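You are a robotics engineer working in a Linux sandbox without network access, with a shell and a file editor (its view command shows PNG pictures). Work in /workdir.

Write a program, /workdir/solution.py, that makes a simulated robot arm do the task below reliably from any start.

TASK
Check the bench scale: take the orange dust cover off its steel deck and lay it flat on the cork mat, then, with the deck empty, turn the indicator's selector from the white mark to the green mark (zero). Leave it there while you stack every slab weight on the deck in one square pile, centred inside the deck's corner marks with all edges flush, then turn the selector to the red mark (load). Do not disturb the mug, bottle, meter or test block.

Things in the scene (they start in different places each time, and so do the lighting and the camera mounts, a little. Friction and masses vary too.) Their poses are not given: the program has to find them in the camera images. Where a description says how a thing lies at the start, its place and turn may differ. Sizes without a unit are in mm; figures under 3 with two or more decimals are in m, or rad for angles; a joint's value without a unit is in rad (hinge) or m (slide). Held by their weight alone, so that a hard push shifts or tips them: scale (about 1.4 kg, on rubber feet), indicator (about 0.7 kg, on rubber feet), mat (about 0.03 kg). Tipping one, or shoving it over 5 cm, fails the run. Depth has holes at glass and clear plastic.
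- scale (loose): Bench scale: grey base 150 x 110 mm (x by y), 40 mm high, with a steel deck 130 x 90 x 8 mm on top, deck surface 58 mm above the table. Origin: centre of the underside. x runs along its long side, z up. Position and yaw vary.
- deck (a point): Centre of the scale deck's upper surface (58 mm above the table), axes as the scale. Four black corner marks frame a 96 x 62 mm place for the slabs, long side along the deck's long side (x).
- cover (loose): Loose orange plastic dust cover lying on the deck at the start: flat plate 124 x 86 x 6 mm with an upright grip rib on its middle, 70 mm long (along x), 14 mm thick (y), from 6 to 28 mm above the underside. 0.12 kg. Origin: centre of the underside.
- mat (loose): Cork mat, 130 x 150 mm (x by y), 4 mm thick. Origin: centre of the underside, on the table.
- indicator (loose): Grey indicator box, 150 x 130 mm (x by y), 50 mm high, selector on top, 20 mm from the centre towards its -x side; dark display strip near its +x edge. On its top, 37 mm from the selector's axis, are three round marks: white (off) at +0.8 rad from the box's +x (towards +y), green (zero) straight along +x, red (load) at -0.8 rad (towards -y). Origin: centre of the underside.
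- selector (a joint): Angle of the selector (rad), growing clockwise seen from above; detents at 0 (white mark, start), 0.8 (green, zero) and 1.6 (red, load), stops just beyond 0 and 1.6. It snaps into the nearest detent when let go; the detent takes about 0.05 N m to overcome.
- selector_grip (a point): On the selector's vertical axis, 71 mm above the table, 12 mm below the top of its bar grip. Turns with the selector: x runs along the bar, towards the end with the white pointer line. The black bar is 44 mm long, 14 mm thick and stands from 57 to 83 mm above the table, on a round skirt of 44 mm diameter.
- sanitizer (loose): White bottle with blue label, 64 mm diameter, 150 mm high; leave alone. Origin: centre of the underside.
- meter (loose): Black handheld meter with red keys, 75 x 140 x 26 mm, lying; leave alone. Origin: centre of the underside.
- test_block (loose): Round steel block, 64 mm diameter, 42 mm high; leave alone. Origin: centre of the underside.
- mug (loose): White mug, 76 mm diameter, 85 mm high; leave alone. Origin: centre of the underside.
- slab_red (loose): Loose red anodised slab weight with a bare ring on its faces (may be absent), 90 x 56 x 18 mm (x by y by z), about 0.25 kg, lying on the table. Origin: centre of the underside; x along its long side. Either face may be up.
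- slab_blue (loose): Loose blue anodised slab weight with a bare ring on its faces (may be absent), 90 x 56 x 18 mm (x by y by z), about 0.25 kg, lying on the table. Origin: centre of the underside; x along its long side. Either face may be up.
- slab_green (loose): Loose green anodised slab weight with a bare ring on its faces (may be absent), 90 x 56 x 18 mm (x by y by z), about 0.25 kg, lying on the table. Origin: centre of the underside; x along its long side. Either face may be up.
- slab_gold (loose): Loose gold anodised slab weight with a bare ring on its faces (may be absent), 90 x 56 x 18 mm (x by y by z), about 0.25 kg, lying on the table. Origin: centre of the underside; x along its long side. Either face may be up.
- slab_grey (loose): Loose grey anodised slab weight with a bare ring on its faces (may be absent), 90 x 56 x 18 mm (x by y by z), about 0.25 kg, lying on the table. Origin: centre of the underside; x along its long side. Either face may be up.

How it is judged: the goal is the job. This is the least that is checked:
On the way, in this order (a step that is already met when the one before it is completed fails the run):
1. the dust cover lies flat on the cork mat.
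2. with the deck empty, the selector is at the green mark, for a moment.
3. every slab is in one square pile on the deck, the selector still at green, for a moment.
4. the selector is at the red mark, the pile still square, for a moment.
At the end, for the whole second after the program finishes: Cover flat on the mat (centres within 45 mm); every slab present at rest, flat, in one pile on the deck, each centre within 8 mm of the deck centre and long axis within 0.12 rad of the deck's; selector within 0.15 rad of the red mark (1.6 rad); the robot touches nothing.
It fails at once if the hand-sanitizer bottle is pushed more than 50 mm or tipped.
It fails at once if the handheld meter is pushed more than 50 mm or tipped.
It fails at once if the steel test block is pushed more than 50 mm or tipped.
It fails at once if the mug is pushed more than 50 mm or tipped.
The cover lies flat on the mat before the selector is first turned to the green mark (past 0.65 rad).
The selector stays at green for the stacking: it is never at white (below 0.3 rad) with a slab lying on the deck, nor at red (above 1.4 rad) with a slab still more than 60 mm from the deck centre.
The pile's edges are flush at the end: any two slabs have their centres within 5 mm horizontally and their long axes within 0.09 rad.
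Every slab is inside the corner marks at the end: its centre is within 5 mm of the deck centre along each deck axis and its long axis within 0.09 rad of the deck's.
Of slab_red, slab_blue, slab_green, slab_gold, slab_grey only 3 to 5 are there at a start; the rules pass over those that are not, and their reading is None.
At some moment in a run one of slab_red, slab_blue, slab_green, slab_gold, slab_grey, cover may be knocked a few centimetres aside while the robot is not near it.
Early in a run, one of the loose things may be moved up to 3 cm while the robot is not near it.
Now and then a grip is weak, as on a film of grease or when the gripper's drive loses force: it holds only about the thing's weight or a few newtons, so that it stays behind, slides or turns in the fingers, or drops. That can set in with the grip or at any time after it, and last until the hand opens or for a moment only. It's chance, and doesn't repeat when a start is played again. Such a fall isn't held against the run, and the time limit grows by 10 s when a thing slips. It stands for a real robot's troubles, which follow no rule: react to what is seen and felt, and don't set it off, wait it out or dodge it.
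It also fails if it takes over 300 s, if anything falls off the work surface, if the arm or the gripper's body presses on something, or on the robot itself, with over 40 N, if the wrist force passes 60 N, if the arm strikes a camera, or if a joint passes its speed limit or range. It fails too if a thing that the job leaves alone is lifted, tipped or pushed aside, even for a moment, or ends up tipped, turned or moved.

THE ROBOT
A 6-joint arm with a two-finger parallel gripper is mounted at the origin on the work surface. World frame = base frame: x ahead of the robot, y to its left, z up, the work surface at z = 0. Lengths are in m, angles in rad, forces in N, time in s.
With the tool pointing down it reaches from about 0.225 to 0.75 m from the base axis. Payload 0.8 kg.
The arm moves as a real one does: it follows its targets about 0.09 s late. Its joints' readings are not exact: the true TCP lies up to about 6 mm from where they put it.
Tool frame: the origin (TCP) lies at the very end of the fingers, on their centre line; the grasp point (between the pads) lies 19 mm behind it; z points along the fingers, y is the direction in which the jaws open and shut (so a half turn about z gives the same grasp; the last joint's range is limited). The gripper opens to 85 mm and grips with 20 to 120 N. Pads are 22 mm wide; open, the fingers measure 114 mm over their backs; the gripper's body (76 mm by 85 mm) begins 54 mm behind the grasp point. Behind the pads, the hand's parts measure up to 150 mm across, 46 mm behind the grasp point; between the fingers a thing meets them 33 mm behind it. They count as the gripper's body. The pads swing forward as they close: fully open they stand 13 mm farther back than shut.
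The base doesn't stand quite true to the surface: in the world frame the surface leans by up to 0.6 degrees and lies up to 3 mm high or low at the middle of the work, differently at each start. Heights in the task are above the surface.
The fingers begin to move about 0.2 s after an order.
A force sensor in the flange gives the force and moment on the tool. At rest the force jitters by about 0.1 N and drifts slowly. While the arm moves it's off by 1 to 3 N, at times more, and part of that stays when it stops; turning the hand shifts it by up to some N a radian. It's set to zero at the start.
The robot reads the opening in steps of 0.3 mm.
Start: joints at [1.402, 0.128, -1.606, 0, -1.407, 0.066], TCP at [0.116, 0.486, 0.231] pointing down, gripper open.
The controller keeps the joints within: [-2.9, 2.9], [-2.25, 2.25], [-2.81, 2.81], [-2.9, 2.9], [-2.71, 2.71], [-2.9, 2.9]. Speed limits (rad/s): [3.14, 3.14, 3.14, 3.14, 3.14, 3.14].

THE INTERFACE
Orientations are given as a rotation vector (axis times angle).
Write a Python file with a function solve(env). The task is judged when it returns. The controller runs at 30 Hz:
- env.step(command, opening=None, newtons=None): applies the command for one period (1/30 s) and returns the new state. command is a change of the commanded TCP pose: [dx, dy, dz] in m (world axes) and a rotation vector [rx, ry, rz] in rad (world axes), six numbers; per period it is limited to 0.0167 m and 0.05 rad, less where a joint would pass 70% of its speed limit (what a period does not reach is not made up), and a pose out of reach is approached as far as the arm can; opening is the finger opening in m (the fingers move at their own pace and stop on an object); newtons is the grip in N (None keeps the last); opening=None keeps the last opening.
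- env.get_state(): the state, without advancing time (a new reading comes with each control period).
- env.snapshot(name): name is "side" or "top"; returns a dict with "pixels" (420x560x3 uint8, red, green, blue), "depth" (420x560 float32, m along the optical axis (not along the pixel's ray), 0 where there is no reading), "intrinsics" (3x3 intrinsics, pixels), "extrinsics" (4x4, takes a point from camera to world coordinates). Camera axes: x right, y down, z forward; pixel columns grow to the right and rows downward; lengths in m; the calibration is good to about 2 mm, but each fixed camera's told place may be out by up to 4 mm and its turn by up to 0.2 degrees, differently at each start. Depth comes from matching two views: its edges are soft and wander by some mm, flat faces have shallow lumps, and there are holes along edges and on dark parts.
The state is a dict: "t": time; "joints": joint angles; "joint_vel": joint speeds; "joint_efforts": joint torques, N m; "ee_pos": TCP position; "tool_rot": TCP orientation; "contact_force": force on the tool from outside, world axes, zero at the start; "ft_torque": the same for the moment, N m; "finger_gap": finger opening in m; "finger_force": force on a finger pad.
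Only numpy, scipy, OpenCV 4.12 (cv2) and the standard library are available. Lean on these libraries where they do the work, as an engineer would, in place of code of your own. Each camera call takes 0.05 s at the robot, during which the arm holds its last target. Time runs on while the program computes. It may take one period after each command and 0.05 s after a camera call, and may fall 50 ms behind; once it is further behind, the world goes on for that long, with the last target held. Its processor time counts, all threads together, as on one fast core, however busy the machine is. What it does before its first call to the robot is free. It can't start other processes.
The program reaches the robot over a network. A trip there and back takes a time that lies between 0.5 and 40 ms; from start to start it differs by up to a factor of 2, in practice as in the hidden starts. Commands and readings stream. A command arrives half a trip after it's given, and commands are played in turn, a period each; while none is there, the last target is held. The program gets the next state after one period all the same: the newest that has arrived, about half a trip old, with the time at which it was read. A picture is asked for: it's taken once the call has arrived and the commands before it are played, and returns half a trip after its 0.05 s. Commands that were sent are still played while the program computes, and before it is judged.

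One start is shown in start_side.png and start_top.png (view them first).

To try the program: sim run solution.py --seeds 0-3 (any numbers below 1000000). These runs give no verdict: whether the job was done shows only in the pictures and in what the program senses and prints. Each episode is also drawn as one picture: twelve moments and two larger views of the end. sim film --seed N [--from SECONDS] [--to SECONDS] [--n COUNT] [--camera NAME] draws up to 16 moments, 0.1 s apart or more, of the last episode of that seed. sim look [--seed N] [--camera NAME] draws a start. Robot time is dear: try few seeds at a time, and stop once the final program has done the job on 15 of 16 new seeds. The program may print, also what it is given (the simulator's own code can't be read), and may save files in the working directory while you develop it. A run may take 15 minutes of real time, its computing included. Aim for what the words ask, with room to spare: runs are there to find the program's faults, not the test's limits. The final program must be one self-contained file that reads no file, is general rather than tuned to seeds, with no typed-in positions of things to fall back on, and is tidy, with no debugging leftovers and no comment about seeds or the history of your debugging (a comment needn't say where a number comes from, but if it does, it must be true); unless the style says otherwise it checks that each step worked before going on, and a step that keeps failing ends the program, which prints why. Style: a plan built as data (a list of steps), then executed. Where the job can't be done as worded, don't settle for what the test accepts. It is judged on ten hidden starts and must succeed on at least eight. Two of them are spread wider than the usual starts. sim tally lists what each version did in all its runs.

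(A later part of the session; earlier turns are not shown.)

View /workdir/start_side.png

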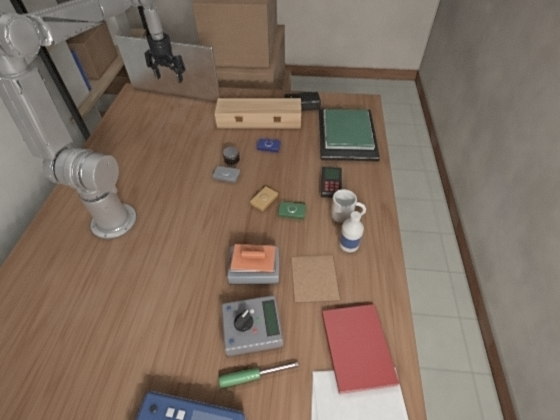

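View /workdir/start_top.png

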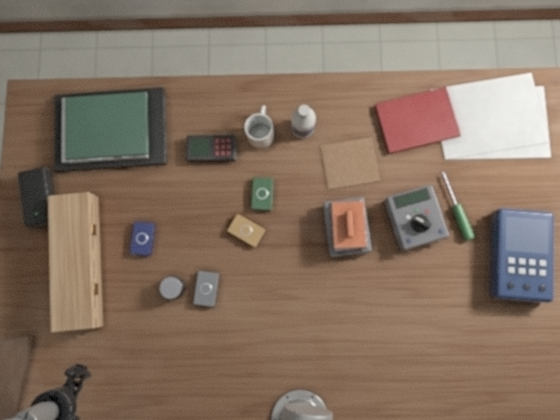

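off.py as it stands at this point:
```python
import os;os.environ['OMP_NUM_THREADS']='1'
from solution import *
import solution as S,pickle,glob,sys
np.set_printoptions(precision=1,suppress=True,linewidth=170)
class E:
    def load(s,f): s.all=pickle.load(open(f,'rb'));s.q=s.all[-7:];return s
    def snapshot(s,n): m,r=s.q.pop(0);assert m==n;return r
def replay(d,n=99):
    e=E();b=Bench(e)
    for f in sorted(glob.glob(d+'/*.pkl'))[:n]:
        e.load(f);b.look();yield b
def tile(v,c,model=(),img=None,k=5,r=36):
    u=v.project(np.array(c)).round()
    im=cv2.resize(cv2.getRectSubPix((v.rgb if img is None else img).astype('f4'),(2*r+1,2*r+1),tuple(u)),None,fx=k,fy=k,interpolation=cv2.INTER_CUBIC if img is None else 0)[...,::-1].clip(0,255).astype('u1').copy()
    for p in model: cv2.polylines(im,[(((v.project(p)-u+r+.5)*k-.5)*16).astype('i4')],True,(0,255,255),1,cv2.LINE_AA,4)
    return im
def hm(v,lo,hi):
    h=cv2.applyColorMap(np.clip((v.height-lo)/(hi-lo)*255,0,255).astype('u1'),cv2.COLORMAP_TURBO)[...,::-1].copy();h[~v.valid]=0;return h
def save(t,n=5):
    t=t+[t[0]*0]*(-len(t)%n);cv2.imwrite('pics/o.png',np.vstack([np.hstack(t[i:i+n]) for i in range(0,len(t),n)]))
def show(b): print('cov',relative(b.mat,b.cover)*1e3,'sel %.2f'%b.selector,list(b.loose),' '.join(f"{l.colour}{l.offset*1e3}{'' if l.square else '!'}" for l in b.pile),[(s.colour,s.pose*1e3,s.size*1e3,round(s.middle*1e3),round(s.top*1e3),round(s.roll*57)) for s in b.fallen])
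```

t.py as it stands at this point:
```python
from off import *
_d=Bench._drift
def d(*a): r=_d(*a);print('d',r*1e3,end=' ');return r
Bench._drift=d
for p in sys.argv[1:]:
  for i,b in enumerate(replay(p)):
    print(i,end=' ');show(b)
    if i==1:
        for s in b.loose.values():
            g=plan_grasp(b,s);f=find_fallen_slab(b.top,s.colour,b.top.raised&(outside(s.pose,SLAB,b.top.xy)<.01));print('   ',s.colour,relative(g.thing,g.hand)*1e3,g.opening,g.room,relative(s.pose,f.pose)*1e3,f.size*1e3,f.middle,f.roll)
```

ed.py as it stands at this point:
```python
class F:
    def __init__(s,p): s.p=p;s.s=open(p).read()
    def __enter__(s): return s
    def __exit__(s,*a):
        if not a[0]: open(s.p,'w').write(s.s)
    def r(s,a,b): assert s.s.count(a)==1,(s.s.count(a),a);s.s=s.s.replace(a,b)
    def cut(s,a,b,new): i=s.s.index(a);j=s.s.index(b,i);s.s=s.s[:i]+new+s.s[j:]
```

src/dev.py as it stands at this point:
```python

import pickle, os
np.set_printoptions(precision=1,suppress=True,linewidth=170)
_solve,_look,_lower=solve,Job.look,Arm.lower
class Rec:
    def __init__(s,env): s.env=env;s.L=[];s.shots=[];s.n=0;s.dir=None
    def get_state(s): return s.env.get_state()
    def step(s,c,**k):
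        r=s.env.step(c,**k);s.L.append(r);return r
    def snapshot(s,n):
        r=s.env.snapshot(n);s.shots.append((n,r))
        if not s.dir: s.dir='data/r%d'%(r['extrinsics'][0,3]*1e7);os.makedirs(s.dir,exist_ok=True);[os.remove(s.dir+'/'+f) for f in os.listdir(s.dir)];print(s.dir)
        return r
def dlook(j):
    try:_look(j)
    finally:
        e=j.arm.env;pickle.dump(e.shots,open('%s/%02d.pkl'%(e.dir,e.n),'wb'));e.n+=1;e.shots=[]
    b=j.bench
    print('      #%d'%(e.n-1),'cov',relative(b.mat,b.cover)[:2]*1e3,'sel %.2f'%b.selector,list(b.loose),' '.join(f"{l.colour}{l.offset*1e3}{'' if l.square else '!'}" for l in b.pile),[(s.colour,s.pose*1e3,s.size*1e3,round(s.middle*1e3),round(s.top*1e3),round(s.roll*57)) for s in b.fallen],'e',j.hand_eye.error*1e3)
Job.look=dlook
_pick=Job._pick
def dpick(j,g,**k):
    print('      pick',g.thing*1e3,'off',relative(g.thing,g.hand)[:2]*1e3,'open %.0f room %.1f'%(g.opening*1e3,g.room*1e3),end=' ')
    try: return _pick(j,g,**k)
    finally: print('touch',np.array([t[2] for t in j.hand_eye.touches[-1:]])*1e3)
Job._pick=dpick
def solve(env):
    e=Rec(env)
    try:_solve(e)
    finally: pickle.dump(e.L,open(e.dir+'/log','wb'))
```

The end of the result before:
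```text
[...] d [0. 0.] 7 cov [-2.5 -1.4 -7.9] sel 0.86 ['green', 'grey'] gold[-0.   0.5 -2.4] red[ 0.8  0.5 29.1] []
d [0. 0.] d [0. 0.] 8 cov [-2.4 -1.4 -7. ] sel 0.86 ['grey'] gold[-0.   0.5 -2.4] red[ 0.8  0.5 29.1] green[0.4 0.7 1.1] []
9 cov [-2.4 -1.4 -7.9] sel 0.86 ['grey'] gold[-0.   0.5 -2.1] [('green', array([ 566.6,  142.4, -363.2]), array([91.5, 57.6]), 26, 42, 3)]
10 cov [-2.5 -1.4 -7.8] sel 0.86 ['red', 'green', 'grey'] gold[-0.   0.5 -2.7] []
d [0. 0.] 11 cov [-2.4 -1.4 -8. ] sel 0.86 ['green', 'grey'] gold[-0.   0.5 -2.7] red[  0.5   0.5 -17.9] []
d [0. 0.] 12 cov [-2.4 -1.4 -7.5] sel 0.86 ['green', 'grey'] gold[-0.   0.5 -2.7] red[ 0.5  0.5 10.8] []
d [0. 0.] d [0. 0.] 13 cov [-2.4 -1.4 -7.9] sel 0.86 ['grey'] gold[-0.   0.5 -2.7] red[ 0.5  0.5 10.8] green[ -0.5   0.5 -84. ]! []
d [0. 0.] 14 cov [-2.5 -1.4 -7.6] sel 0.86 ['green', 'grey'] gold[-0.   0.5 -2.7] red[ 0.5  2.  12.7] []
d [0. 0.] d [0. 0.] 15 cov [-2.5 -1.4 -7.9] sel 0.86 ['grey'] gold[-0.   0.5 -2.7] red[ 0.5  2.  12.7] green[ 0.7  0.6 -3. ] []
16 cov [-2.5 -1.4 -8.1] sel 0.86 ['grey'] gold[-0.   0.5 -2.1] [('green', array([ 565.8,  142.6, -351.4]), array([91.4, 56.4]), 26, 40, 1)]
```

```bash
cd /workdir; cat > t.py <<'E'
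from off import *
t=[]
for i,b in enumerate(replay('data/r3154309',2)): pass
for c in('red','green'):
    s=b.loose[c];g=plan_grasp(b,s);t.append(tile(b.top,[*s.pose[:2],0],r=45,k=4));t.append(tile(b.top,[*s.pose[:2],0],img=hm(b.top,0,.1),r=45,k=4))
    im=np.zeros((364,364,3),'u1');f=lambda xy:(182-(xy-s.pose[:2])[...,::-1]*1450).astype('i4')
    for p in b.obstacles(): cv2.circle(im,tuple(f(p[:2]).tolist()),2,cv2.applyColorMap(np.uint8([[min(p[2]*2550,255)]]),cv2.COLORMAP_TURBO)[0,0].tolist(),-1)
    for pose,sz in((g.hand,[.024,g.opening+.029]),(g.hand,[.04,.148]),(s.pose,SLAB),(b.deck,SCALE)): cv2.polylines(im,[f(from_local(pose,corners(np.array(sz))))],True,(255,255,255))
    t.append(im)
for i,b in enumerate(replay('data/r3105399',16)):
    n={5:1,6:2,7:2,8:3,11:2,12:2,13:3,14:2,15:3}.get(i)
    if not n: continue
    z=pile_top(n);v=b.top;d=b.deck;print(i,end=' ')
    for m in(.012,.018,.026):
      for g in([0,0,0],[0,0,-.08]):
        p=compose(d,np.array(g));w=Window(v,p,SLAB+m,z-.009,z)
        f=lambda x:w.mismatch(slab_model(v,compose(p,x),z));x=best_offset(f);print((g+x)*1e3,'%.2f'%f(x).std(),end=' ')
    print()
    if i in(7,13,15): t.append(tile(v,[*d[:2],z],box(v,d,SLAB,z-.018,z),r=25,k=8)[22:386,22:386])
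save(t,3)
E
python3 t.py
```

View /workdir/pics/o.png

```text
5 [ 0.2  0.5 -2.7] 2.90 [ 0.2  0.5 -3.5] 3.23 [-0.   0.5 -2.4] 3.66 [-0.   0.5 -3.5] 4.17 [-0.2  0.5 -2.4] 5.61 [-0.2  0.5 -4.1] 5.93 
6 [-2.4  1.2  2. ] 3.80 [-2.5  1.   0.7] 4.14 [-2.5  1.2  1.7] 4.39 [-2.6  0.9  0.8] 4.98 [-2.7  1.1  2.9] 5.87 [-2.8  0.9  1.7] 5.93 
7 [ 1.   0.5 28.4] 3.97 [ 0.9  0.6 25.9] 4.37 [ 0.8  0.5 28.5] 4.59 [ 0.7  0.6 26.8] 5.20 [ 0.5  0.5 29.6] 6.10 [ 0.4  0.5 27.7] 6.12 
8 [0.5 0.7 1.3] 3.19 [ 0.4  0.8 -1.4] 3.44 [0.4 0.6 1.1] 4.12 [ 0.4  0.7 -3.6] 4.64 [0.5 0.5 7.2] 5.49 [ 0.6  0.6 -2. ] 5.74 
11 [  0.7   0.5 -17.3] 3.98 [  0.6   0.6 -19.1] 4.27 [  0.5   0.5 -17.2] 4.58 [  0.5   0.5 -18.8] 5.11 [  0.2   0.4 -16.3] 6.08 [  0.2   0.5 -17.9] 6.08 
12 [ 0.7  0.5 10.9] 3.86 [0.7 0.5 8.7] 4.21 [ 0.6  0.5 10.7] 4.50 [0.5 0.5 9.1] 5.08 [ 0.3  0.4 11.7] 6.05 [0.2 0.5 9.7] 6.06 
13 [ -0.5   0.5 -78.5] 3.54 [ -0.5   0.5 -81.5] 3.71 [ -0.5   0.5 -77.5] 4.43 [ -0.5   0.4 -83.6] 4.85 [ -0.4   0.4 -77.8] 5.75 [ -0.3   0.3 -84.5] 5.94 
14 [ 0.7  2.  12.3] 4.23 [0.6 2.1 9.3] 4.54 [ 0.6  1.9 12.3] 4.73 [ 0.4  2.  10.9] 5.27 [ 0.3  1.9 13.4] 6.18 [ 0.2  1.9 11.8] 6.18 
15 [ 0.8  0.6 -2.9] 3.12 [ 0.7  0.7 -6. ] 3.36 [ 0.7  0.6 -3.1] 4.11 [ 0.7  0.6 -7.5] 4.58 [0.7 0.5 2.9] 5.48 [ 0.9  0.5 -4.9] 5.72
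```

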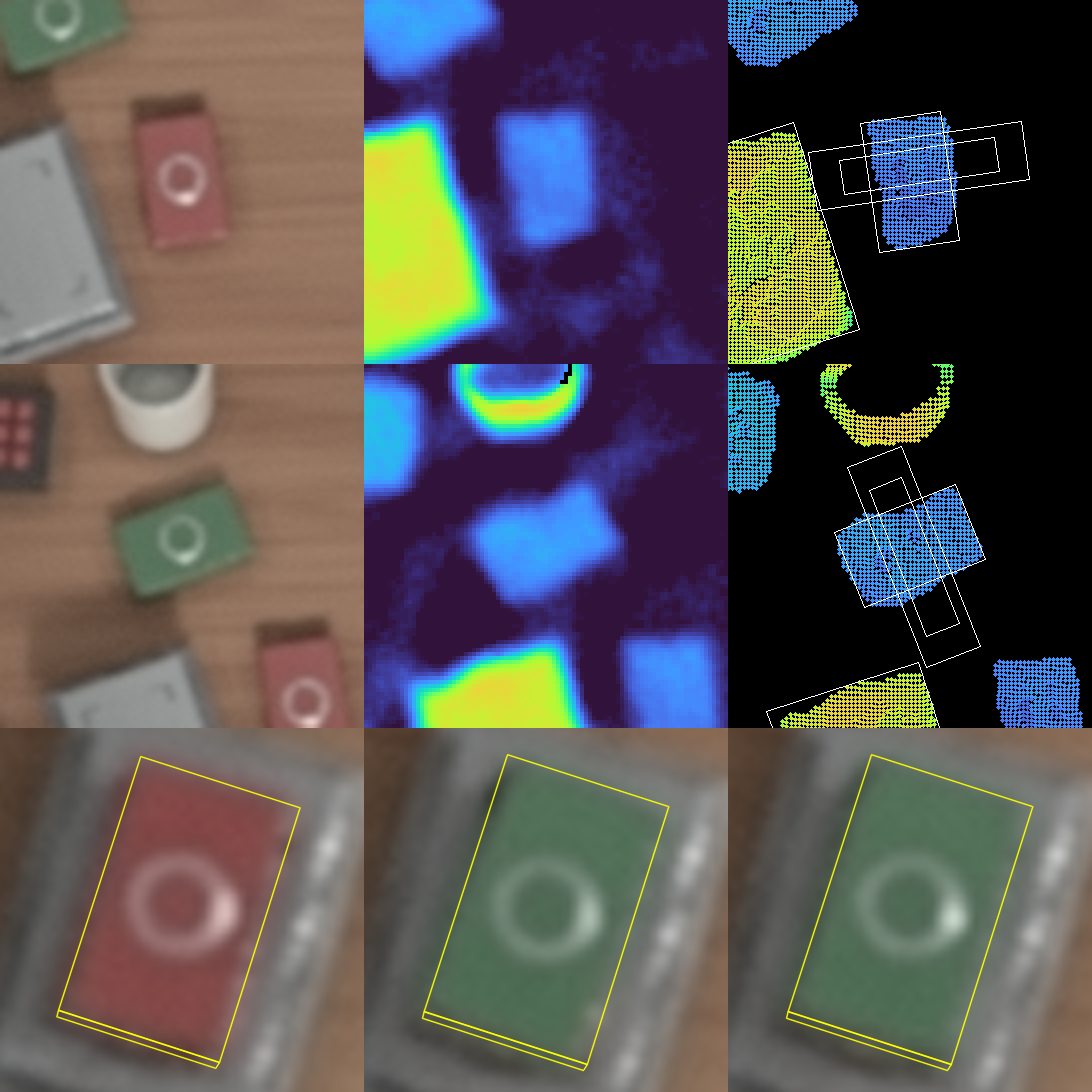

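```bash
cd /workdir; python3 - <<'E'
from ed import F
with F('src/a.py') as f:
    f.r("size + 0.018, bottom","size + 0.016, bottom")
with F('src/b.py') as f:
    f.r("""        if pose is None:
            return points""","""        if self.deck is not None:
            xy, z = points[:, :2], points[:, 2]
            bare = (outside(self.deck, SCALE, xy) < 0.004) & (z < DECK_H + 0.011)
            z[bare] = np.where(outside(self.deck, DECK, xy[bare]) < 0.002, DECK_H, SCALE_H)
        if pose is None:
            return points""")
    f.r("np.arange(-0.008, 0.009, 0.004)","np.arange(-0.009, 0.01, 0.003)")
E
sh mk; time sim run dev.py --seeds 1-4
```

```text
seed 1: ran (179.49 s, 15.66 s of it while the program computed)
  peaks (forces smoothed over 0.04 s; joint_speed as a share of its limit): {'wrist_N': 9.03, 'joint_speed': 0.44}
  printed:
    data/r3154309
          #0 cov [-355.  -131.5] sel -0.02 ['red', 'gold', 'green', 'blue', 'grey']  [] e [0. 0. 0. 0. 0. 0.]
      0.1 s: lay the cover on the mat
          pick [525.6 141.1 307. ] off [0. 0.] open 55 room inf touch [1.4]
          #1 cov [-14.2  -9.2] sel -0.02 ['red', 'gold', 'green', 'blue', 'grey']  [] e [ 6.3 -9.4  0.2 -2.5  2.3  2.4]
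     21.8 s: turn the selector to green
          #2 cov [-13.6  -5.3] sel 0.82 ['red', 'gold', 'green', 'blue', 'grey']  [] e [ 6.4 -9.1  0.2 -2.8  2.7  2.3]
     39.9 s: stack slab 1
          pick [574.6  31.1 144.4] off [ 0. -9.] open 84 room 4.0 touch [1.4]
          #3 cov [-13.6  -5.2] sel 0.82 ['gold', 'green', 'blue', 'grey'] red[ 0.3  1.3 -6. ] [] e [  6.3 -10.3   0.5  -3.    2.7  -0.6]
     59.3 s: stack slab 2
          pick [  696.3   117.7 -1192.9] off [-30.  -3.] open 74 room 6.0 touch [1.3]
          #4 cov [-13.6  -5.3] sel 0.82 ['gold', 'blue', 'grey'] red[ 0.3  1.3 -6. ] green[ 4.  0. -4.]! [] e [  4.5 -10.2   3.3  -8.7  -1.5   0.8]
     79.3 s: stack slab 2
          pick [531.8 142.4 310.4] off [0. 0.] open 84 room 14.0 touch [1.3]
      green: may have shifted in the fingers
          #5 cov [-14.2  -9.2] sel 0.82 ['gold', 'blue', 'grey'] red[ 0.3  1.3 -6. ] green[ 1.4 -0.5 -2.3] [] e [  4.5 -10.2   3.3  -8.7  -1.5   0.8]
     92.1 s: stack slab 3
          pick [ 530.9  291.  1433.7] off [0. 0.] open 84 room 14.0 touch [0.7]
          #6 cov [-14.2  -9.2] sel 0.82 ['gold', 'grey'] red[ 0.3  1.3 -6. ] green[ 1.4 -0.5 -2.3] blue[ 1.  -0.3 -3. ] [] e [  4.2 -10.2   3.6  -8.7  -1.9   1.5]
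    110.7 s: stack slab 4
          pick [ 319.1  340.7 1478.9] off [0. 0.] open 84 room 14.0 touch [0.5]
          #7 cov [-13.6  -5.2] sel 0.82 ['grey'] red[ 0.3  1.3 -6. ] green[ 1.4 -0.5 -2.3] blue[ 1.  -0.3 -3. ] gold[ 1.2 -0.1 -4.1] [] e [  4.2 -10.    3.2 -10.   -2.4   1.9]
    128.6 s: stack slab 5
          pick [ 519.9  431.4 -198.2] off [0. 0.] open 84 room 14.0 touch [0.1]
          #8 cov [-13.6  -5.3] sel 0.82 [] red[ 0.3  1.3 -6. ] green[ 1.4 -0.5 -2.3] blue[ 1.  -0.3 -3. ] gold[ 1.2 -0.1 -4.1] grey[ 3.3 -1.4 -9.8]! [] e [  3.3  -9.7   8.  -10.    2.    2. ]
    147.3 s: stack slab 5
          pick [531.6 140.8 304.6] off [0. 0.] open 84 room 14.0 touch [0.1]
          #9 cov [-14.2  -9.2] sel 0.82 [] red[ 0.3  1.3 -6. ] green[ 1.4 -0.5 -2.3] blue[ 1.  -0.3 -3. ] gold[ 1.2 -0.1 -4.1] grey[  1.   -0.9 -12.5] [] e [  3.1  -9.5   8.5 -10.    2.2   2.2]
    159.0 s: turn the selector to red
          #10 cov [-14.2  -9.2] sel 1.62 [] red[ 0.3  1.3 -6. ] green[ 1.4 -0.5 -2.3] blue[ 1.  -0.3 -3. ] gold[ 1.2 -0.1 -4.1] grey[  1.   -1.  -13.4] [] e [ 2.5 -9.9 10.8 -8.7  2.9  3.1]
    Done. Offsets from the deck (mm, mm, mrad): red 0.3 1.3 -6; green 1.4 -0.5 -2; blue 1.0 -0.3 -3; gold 1.2 -0.1 -4; grey 1.0 -1.0 -13
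seed 2: ran (164.88 s, 16.61 s of it while the program computed)
  peaks (forces smoothed over 0.04 s; joint_speed as a share of its limit): {'wrist_N': 8.84, 'joint_speed': 0.4}
  printed:
    data/r3105399
          #0 cov [210.3  40.9] sel 0.02 ['red', 'gold', 'green', 'grey']  [] e [0. 0. 0. 0. 0. 0.]
      0.1 s: lay the cover on the mat
          pick [ 518.1  -20.3 -254.9] off [0. 0.] open 55 room inf touch [-1.4]
          #1 cov [ 7.2 -6.6] sel 0.02 ['red', 'gold', 'green', 'grey']  [] e [-5.7 -1.3 -0.8 -0.2  0.6  0.3]
     22.5 s: turn the selector to green
          #2 cov [ 7.2 -6.7] sel 0.82 ['red', 'gold', 'green', 'grey']  [] e [-5.6 -1.4 -0.9 -0.1  0.7  0.7]
     41.8 s: stack slab 1
          pick [  688.2    92.1 -1140.2] off [-30.  -3.] open 84 room 9.4 touch [-2.3]
          #3 cov [39.  24.8] sel 0.82 ['red', 'green', 'grey'] gold[ 3.6  3.5 41.1]! [] e [-4.9 -5.1 -0.7 -1.1  4.2 -6.2]
     62.0 s: lay the cover on the mat
          pick [ 519.2 -192.3 1553.7] off [0. 0.] open 55 room inf touch [-2.3]
          #4 cov [ 5.4 -0.7] sel 0.82 ['red', 'green', 'grey'] gold[ 3.6  3.5 41. ]! [] e [-5.  -4.9 -0.8 -1.4  5.2 -5.6]
     80.3 s: stack slab 1
          pick [ 523.2  -19.4 -258.4] off [ 0. -9.] open 69 room -3.9 touch [-2.3]
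      the fingers met something on the way down
          #5 cov [ 1.4 -1. ] sel 0.82 ['red', 'green', 'grey'] gold[ 3.7  3.5 39.1]! [] e [-5.  -4.9 -0.8 -1.4  5.2 -5.6]
     90.5 s: stack slab 1
          pick [ 523.3  -19.4 -260.3] off [ 0. -9.] open 69 room -3.9 touch [-2.3]
      the fingers met something on the way down
          #6 cov [ 1.4 -1. ] sel 0.86 ['red', 'green', 'grey'] gold[ 3.7  3.6 36.9]! [] e [-5.  -4.9 -0.8 -1.4  5.2 -5.6]
    100.9 s: stack slab 1
          pick [ 523.3  -19.3 -262.6] off [-0. -9.] open 69 room -3.9 touch [-2.3]
      the fingers met something on the way down
          #7 cov [ 1.4 -1. ] sel 0.86 ['red', 'green', 'grey'] gold[ 3.9  3.6 33.9]! [] e [-5.  -4.9 -0.8 -1.4  5.2 -5.6]
    111.0 s: stack slab 1
          pick [ 523.5  -19.3 -265.5] off [ 0. -9.] open 69 room -4.0 touch [-2.3]
      the fingers met something on the way down
          #8 cov [ 5.4 -0.7] sel 0.86 ['red', 'green', 'grey'] gold[ 4.   3.6 31.7]! [] e [-5.  -4.9 -0.8 -1.4  5.2 -5.6]
    121.1 s: stack slab 1
          pick [ 523.6  -19.4 -267.7] off [ 0. -9.] open 69 room -4.0 touch [-2.3]
      the fingers met something on the way down
          #9 cov [ 1.4 -1. ] sel 0.86 ['red', 'green', 'grey'] gold[ 4.2  3.7 29.3]! [] e [-5.  -4.9 -0.8 -1.4  5.2 -5.6]
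    131.3 s: stack slab 1
          pick [ 523.8  -19.4 -270.2] off [ 0. -9.] open 69 room -3.7 touch [-2.3]
      the fingers met something on the way down
          #10 cov [ 1.4 -1. ] sel 0.86 ['red', 'green', 'grey'] gold[ 4.2  3.7 27.7]! [] e [-5.  -4.9 -0.8 -1.4  5.2 -5.6]
    141.4 s: stack slab 1
          pick [ 523.9  -19.4 -271.8] off [-0. -9.] open 69 room -3.7 touch [-2.3]
      the fingers met something on the way down
          #11 cov [ 1.4 -1. ] sel 0.86 ['red', 'green', 'grey'] gold[ 4.4  3.7 24.9]! [] e [-5.  -4.9 -0.8 -1.4  5.2 -5.6]
    151.5 s: stack slab 1
          pick [ 524.   -19.4 -274.5] off [-0. -9.] open 69 room -3.8 touch [-2.3]
      the fingers met something on the way down
          #12 cov [ 5.3 -0.7] sel 0.82 ['red', 'green', 'grey'] gold[ 4.6  3.8 22.1]! [] e [-5.  -4.9 -0.8 -1.4  5.2 -5.6]
    Stopped: could not stack slab 1: the fingers met something on the way down.
seed 3: ran (180.61 s, 14.83 s of it while the program computed)
  peaks (forces smoothed over 0.04 s; joint_speed as a share of its limit): {'wrist_N': 9.22, 'joint_speed': 0.49}
  printed:
    data/r3119507
          #0 cov [168.6 119.7] sel 0.02 ['red', 'gold', 'blue', 'grey']  [] e [0. 0. 0. 0. 0. 0.]
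      0.1 s: lay the cover on the mat
          pick [451.2 -11.7 260.9] off [0. 0.] open 55 room inf touch [-4.3]
          #1 cov [ 1.5 -1.4] sel 0.02 ['red', 'gold', 'blue', 'grey']  [] e [-0.4 -2.6 -0.4 -0.5  0.6  0.5]
     21.9 s: turn the selector to green
          #2 cov [68.6 27.5] sel 0.82 ['red', 'gold', 'blue', 'grey']  [] e [ 0.6 -1.5 -1.  -0.7  4.7 -1.1]
     41.0 s: lay the cover on the mat
          pick [  534.3  -119.3 -1586.3] off [0. 0.] open 55 room inf touch [-4.3]
          #3 cov [ 0.5 -1. ] sel 0.82 ['red', 'gold', 'blue', 'grey']  [] e [ 0.5 -1.  -1.1 -1.1  4.9  0.4]
     61.1 s: stack slab 1
          pick [  483.    288.4 -1429.4] off [0. 0.] open 84 room 14.0 touch [-3.8]
          #4 cov [ 0.5 -1. ] sel 0.82 ['red', 'blue', 'grey'] gold[ 1.6 -0.2 -2.1] [] e [ 0.2 -0.9 -0.4 -0.7  4.4  2.3]
     79.9 s: stack slab 2
          pick [572.9 411.8  -9.9] off [0. 0.] open 84 room 14.0 touch [-4.1]
          #5 cov [ 0.5 -1. ] sel 0.82 ['blue', 'grey'] gold[ 1.6 -0.2 -2.1] red[  1.1   0.7 -10.8] [] e [-0.  -1.3  1.6  0.   5.8  2.6]
     99.5 s: stack slab 3
          pick [ 354.5  376.9 1072. ] off [0. 0.] open 84 room 14.0 touch [-3.6]
      it slipped out of the fingers
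          #6 cov [ 0.5 -1. ] sel 0.82 ['blue', 'grey'] gold[ 1.6 -0.2 -2.1] red[ 1.1  0.7 -9.8] [] e [-0.  -1.3  1.6  0.   5.8  2.6]
    109.4 s: stack slab 3
          pick [ 353.2  375.  1075.6] off [0. 0.] open 84 room 14.0 touch [-3.5]
          #7 cov [ 0.5 -1.1] sel 0.82 ['grey'] gold[ 1.6 -0.2 -2.1] red[ 1.1  0.7 -9.8] blue[  1.6   0.2 -10. ]! [] e [ 0.3 -1.2  0.6 -0.6  6.6  4.4]
    127.9 s: stack slab 3
          pick [456.2  -9.9 346.4] off [0. 0.] open 84 room 14.0 touch [-3.5]
          #8 cov [ 0.5 -1. ] sel 0.82 ['grey'] gold[ 1.6 -0.2 -2.1] red[ 1.1  0.7 -9.8] blue[ 0.5 -0.2 -1.1] [] e [ 0.2 -1.3  0.6 -0.5  6.5  4.4]
    140.0 s: stack slab 4
          pick [  578.9   105.3 -1448.6] off [0. 0.] open 84 room 14.0 touch [-4.2]
          #9 cov [ 0.5 -1. ] sel 0.82 [] gold[ 1.6 -0.2 -2.1] red[ 1.1  0.7 -9.8] blue[ 0.5 -0.2 -1.1] grey[ 0.3 -0.1 12.8] [] e [ 0.2 -1.4  0.6 -0.5  6.5  4.4]
    159.2 s: turn the selector to red
          #10 cov [ 0.5 -1. ] sel 1.58 [] gold[ 1.6 -0.2 -2.1] red[ 1.1  0.7 -9.8] blue[ 0.5 -0.2 -1.1] grey[ 0.8 -0.2 15.8] [] e [ 0.3 -1.4  0.4 -0.2  6.6  4.2]
    Done. Offsets from the deck (mm, mm, mrad): gold 1.6 -0.2 -2; red 1.1 0.7 -10; blue 0.5 -0.2 -1; grey 0.8 -0.2 16
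seed 4: ran (200.58 s, 14.78 s of it while the program computed)
  peaks (forces smoothed over 0.04 s; joint_speed as a share of its limit): {'wrist_N': 8.48, 'joint_speed': 0.38}
  printed:
    data/r3126194
          #0 cov [-187.1 -132.5] sel 0.14 ['red', 'gold', 'green', 'blue']  [] e [0. 0. 0. 0. 0. 0.]
      0.1 s: lay the cover on the mat
          pick [518.1 -88.4 -40.4] off [0. 0.] open 55 room inf touch [4.9]
          #1 cov [18.3  6.4] sel 0.14 ['red', 'gold', 'green', 'blue']  [] e [ 2.1 -0.1  0.5 -0.  -0.5  0. ]
     21.9 s: lay the cover on the mat
          pick [  649.   -277.8 -1575.1] off [0. 0.] open 55 room inf touch [4.9]
          #2 cov [0.4 0.2] sel 0.14 ['red', 'gold', 'green', 'blue']  [] e [ 2.  -0.1  0.5  0.  -0.6 -0.1]
     40.5 s: turn the selector to green
          #3 cov [0.4 0.2] sel 0.86 ['red', 'gold', 'green', 'blue']  [] e [ 2.7 -1.  -0.6  1.7  0.5  0.4]
     58.2 s: stack slab 1
          pick [ 562.9  114.3 -187.8] off [0. 0.] open 84 room 14.0 touch [4.8]
          #4 cov [0.3 0.2] sel 0.86 ['red', 'green', 'blue'] gold[  1.6   1.9 -13.3]! [] e [ 3.6 -3.  -0.2  1.3  4.3 -3.6]
     77.5 s: stack slab 1
          pick [ 524.5  -88.1 -103.6] off [ 0. -9.] open 69 room -3.7 touch [4.8]
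      the fingers met something on the way down
          #5 cov [0.3 0.3] sel 0.86 ['red', 'green', 'blue'] gold[  1.8   1.9 -14.8]! [] e [ 3.6 -3.  -0.2  1.3  4.3 -3.6]
     87.9 s: stack slab 1
          pick [ 524.6  -88.1 -105. ] off [-0. -9.] open 69 room -3.6 touch [4.8]
      the fingers met something on the way down
          #6 cov [0.2 0.3] sel 0.86 ['red', 'green', 'blue'] gold[  1.8   1.9 -16. ] [] e [ 3.6 -3.  -0.2  1.3  4.3 -3.6]
     98.5 s: stack slab 2
          pick [560.9 223.4 283.5] off [0. 0.] open 84 room 14.0 touch [4.7]
          #7 cov [0.3 0.3] sel 0.86 ['green', 'blue'] gold[  1.8   1.9 -16. ] red[-0.4  1.  -3.1] [] e [ 3.7 -3.6 -0.8  1.5  3.9 -5.2]
    117.8 s: stack slab 3
          pick [ 497.5  326.6 1102.5] off [0. 0.] open 84 room 14.0 touch [4.4]
      it slipped out of the fingers
          #8 cov [0.3 0.2] sel 0.86 ['green', 'blue'] gold[  1.8   1.9 -16. ] red[-0.4  1.  -3. ] [] e [ 3.7 -3.6 -0.8  1.5  3.9 -5.2]
    128.8 s: stack slab 3
          pick [ 497.6  324.9 1064.2] off [0. 0.] open 84 room 14.0 touch [4.4]
          #9 cov [0.3 0.3] sel 0.86 ['green'] gold[  1.8   1.9 -16. ] red[-0.4  1.  -3. ] blue[ 2.4  0.4 -1.7]! [] e [ 3.9 -3.3 -1.1  1.5  4.6 -1.7]
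    148.1 s: stack slab 3
          pick [525.1 -89.7 -91.9] off [0. 0.] open 84 room 14.0 touch [4.4]
          #10 cov [0.4 0.2] sel 0.86 ['green'] gold[  1.8   1.9 -16. ] red[-0.4  1.  -3. ] blue[ 0.1 -0.2 -2.7] [] e [ 4.  -3.4 -1.1  1.5  4.7 -1.7]
    160.8 s: stack slab 4
          pick [540.8 441.1  -3.9] off [0. 0.] open 84 room 14.0 touch [4.6]
          #11 cov [0.3 0.3] sel 0.86 [] gold[  1.8   1.9 -16. ] red[-0.4  1.  -3. ] blue[ 0.1 -0.2 -2.7] green[-0.2  0.1  2.8] [] e [ 3.9 -3.5 -1.1  1.7  4.4 -1.6]
    180.9 s: turn the selector to red
          #12 cov [0.3 0.3] sel 1.62 [] gold[  1.8   1.9 -16. ] red[-0.4  1.  -3. ] blue[ 0.1 -0.2 -2.7] green[-0.2  0.1  3. ] [] e [ 3.7 -3.6 -0.6  2.3  4.4 -1.5]
    Done. Offsets from the deck (mm, mm, mrad): gold 1.8 1.9 -16; red -0.4 1.0 -3; blue 0.1 -0.2 -3; green -0.2 0.1 3
seed 1 drawn, picture: /workdir/pics/film_11_1.png
seed 2 drawn, picture: /workdir/pics/film_11_2.png
seed 3 drawn, picture: /workdir/pics/film_11_3.png
seed 4 drawn, picture: /workdir/pics/film_11_4.png
4 run

real	3m10.341s
user	0m0.012s
sys	0m0.017s
```

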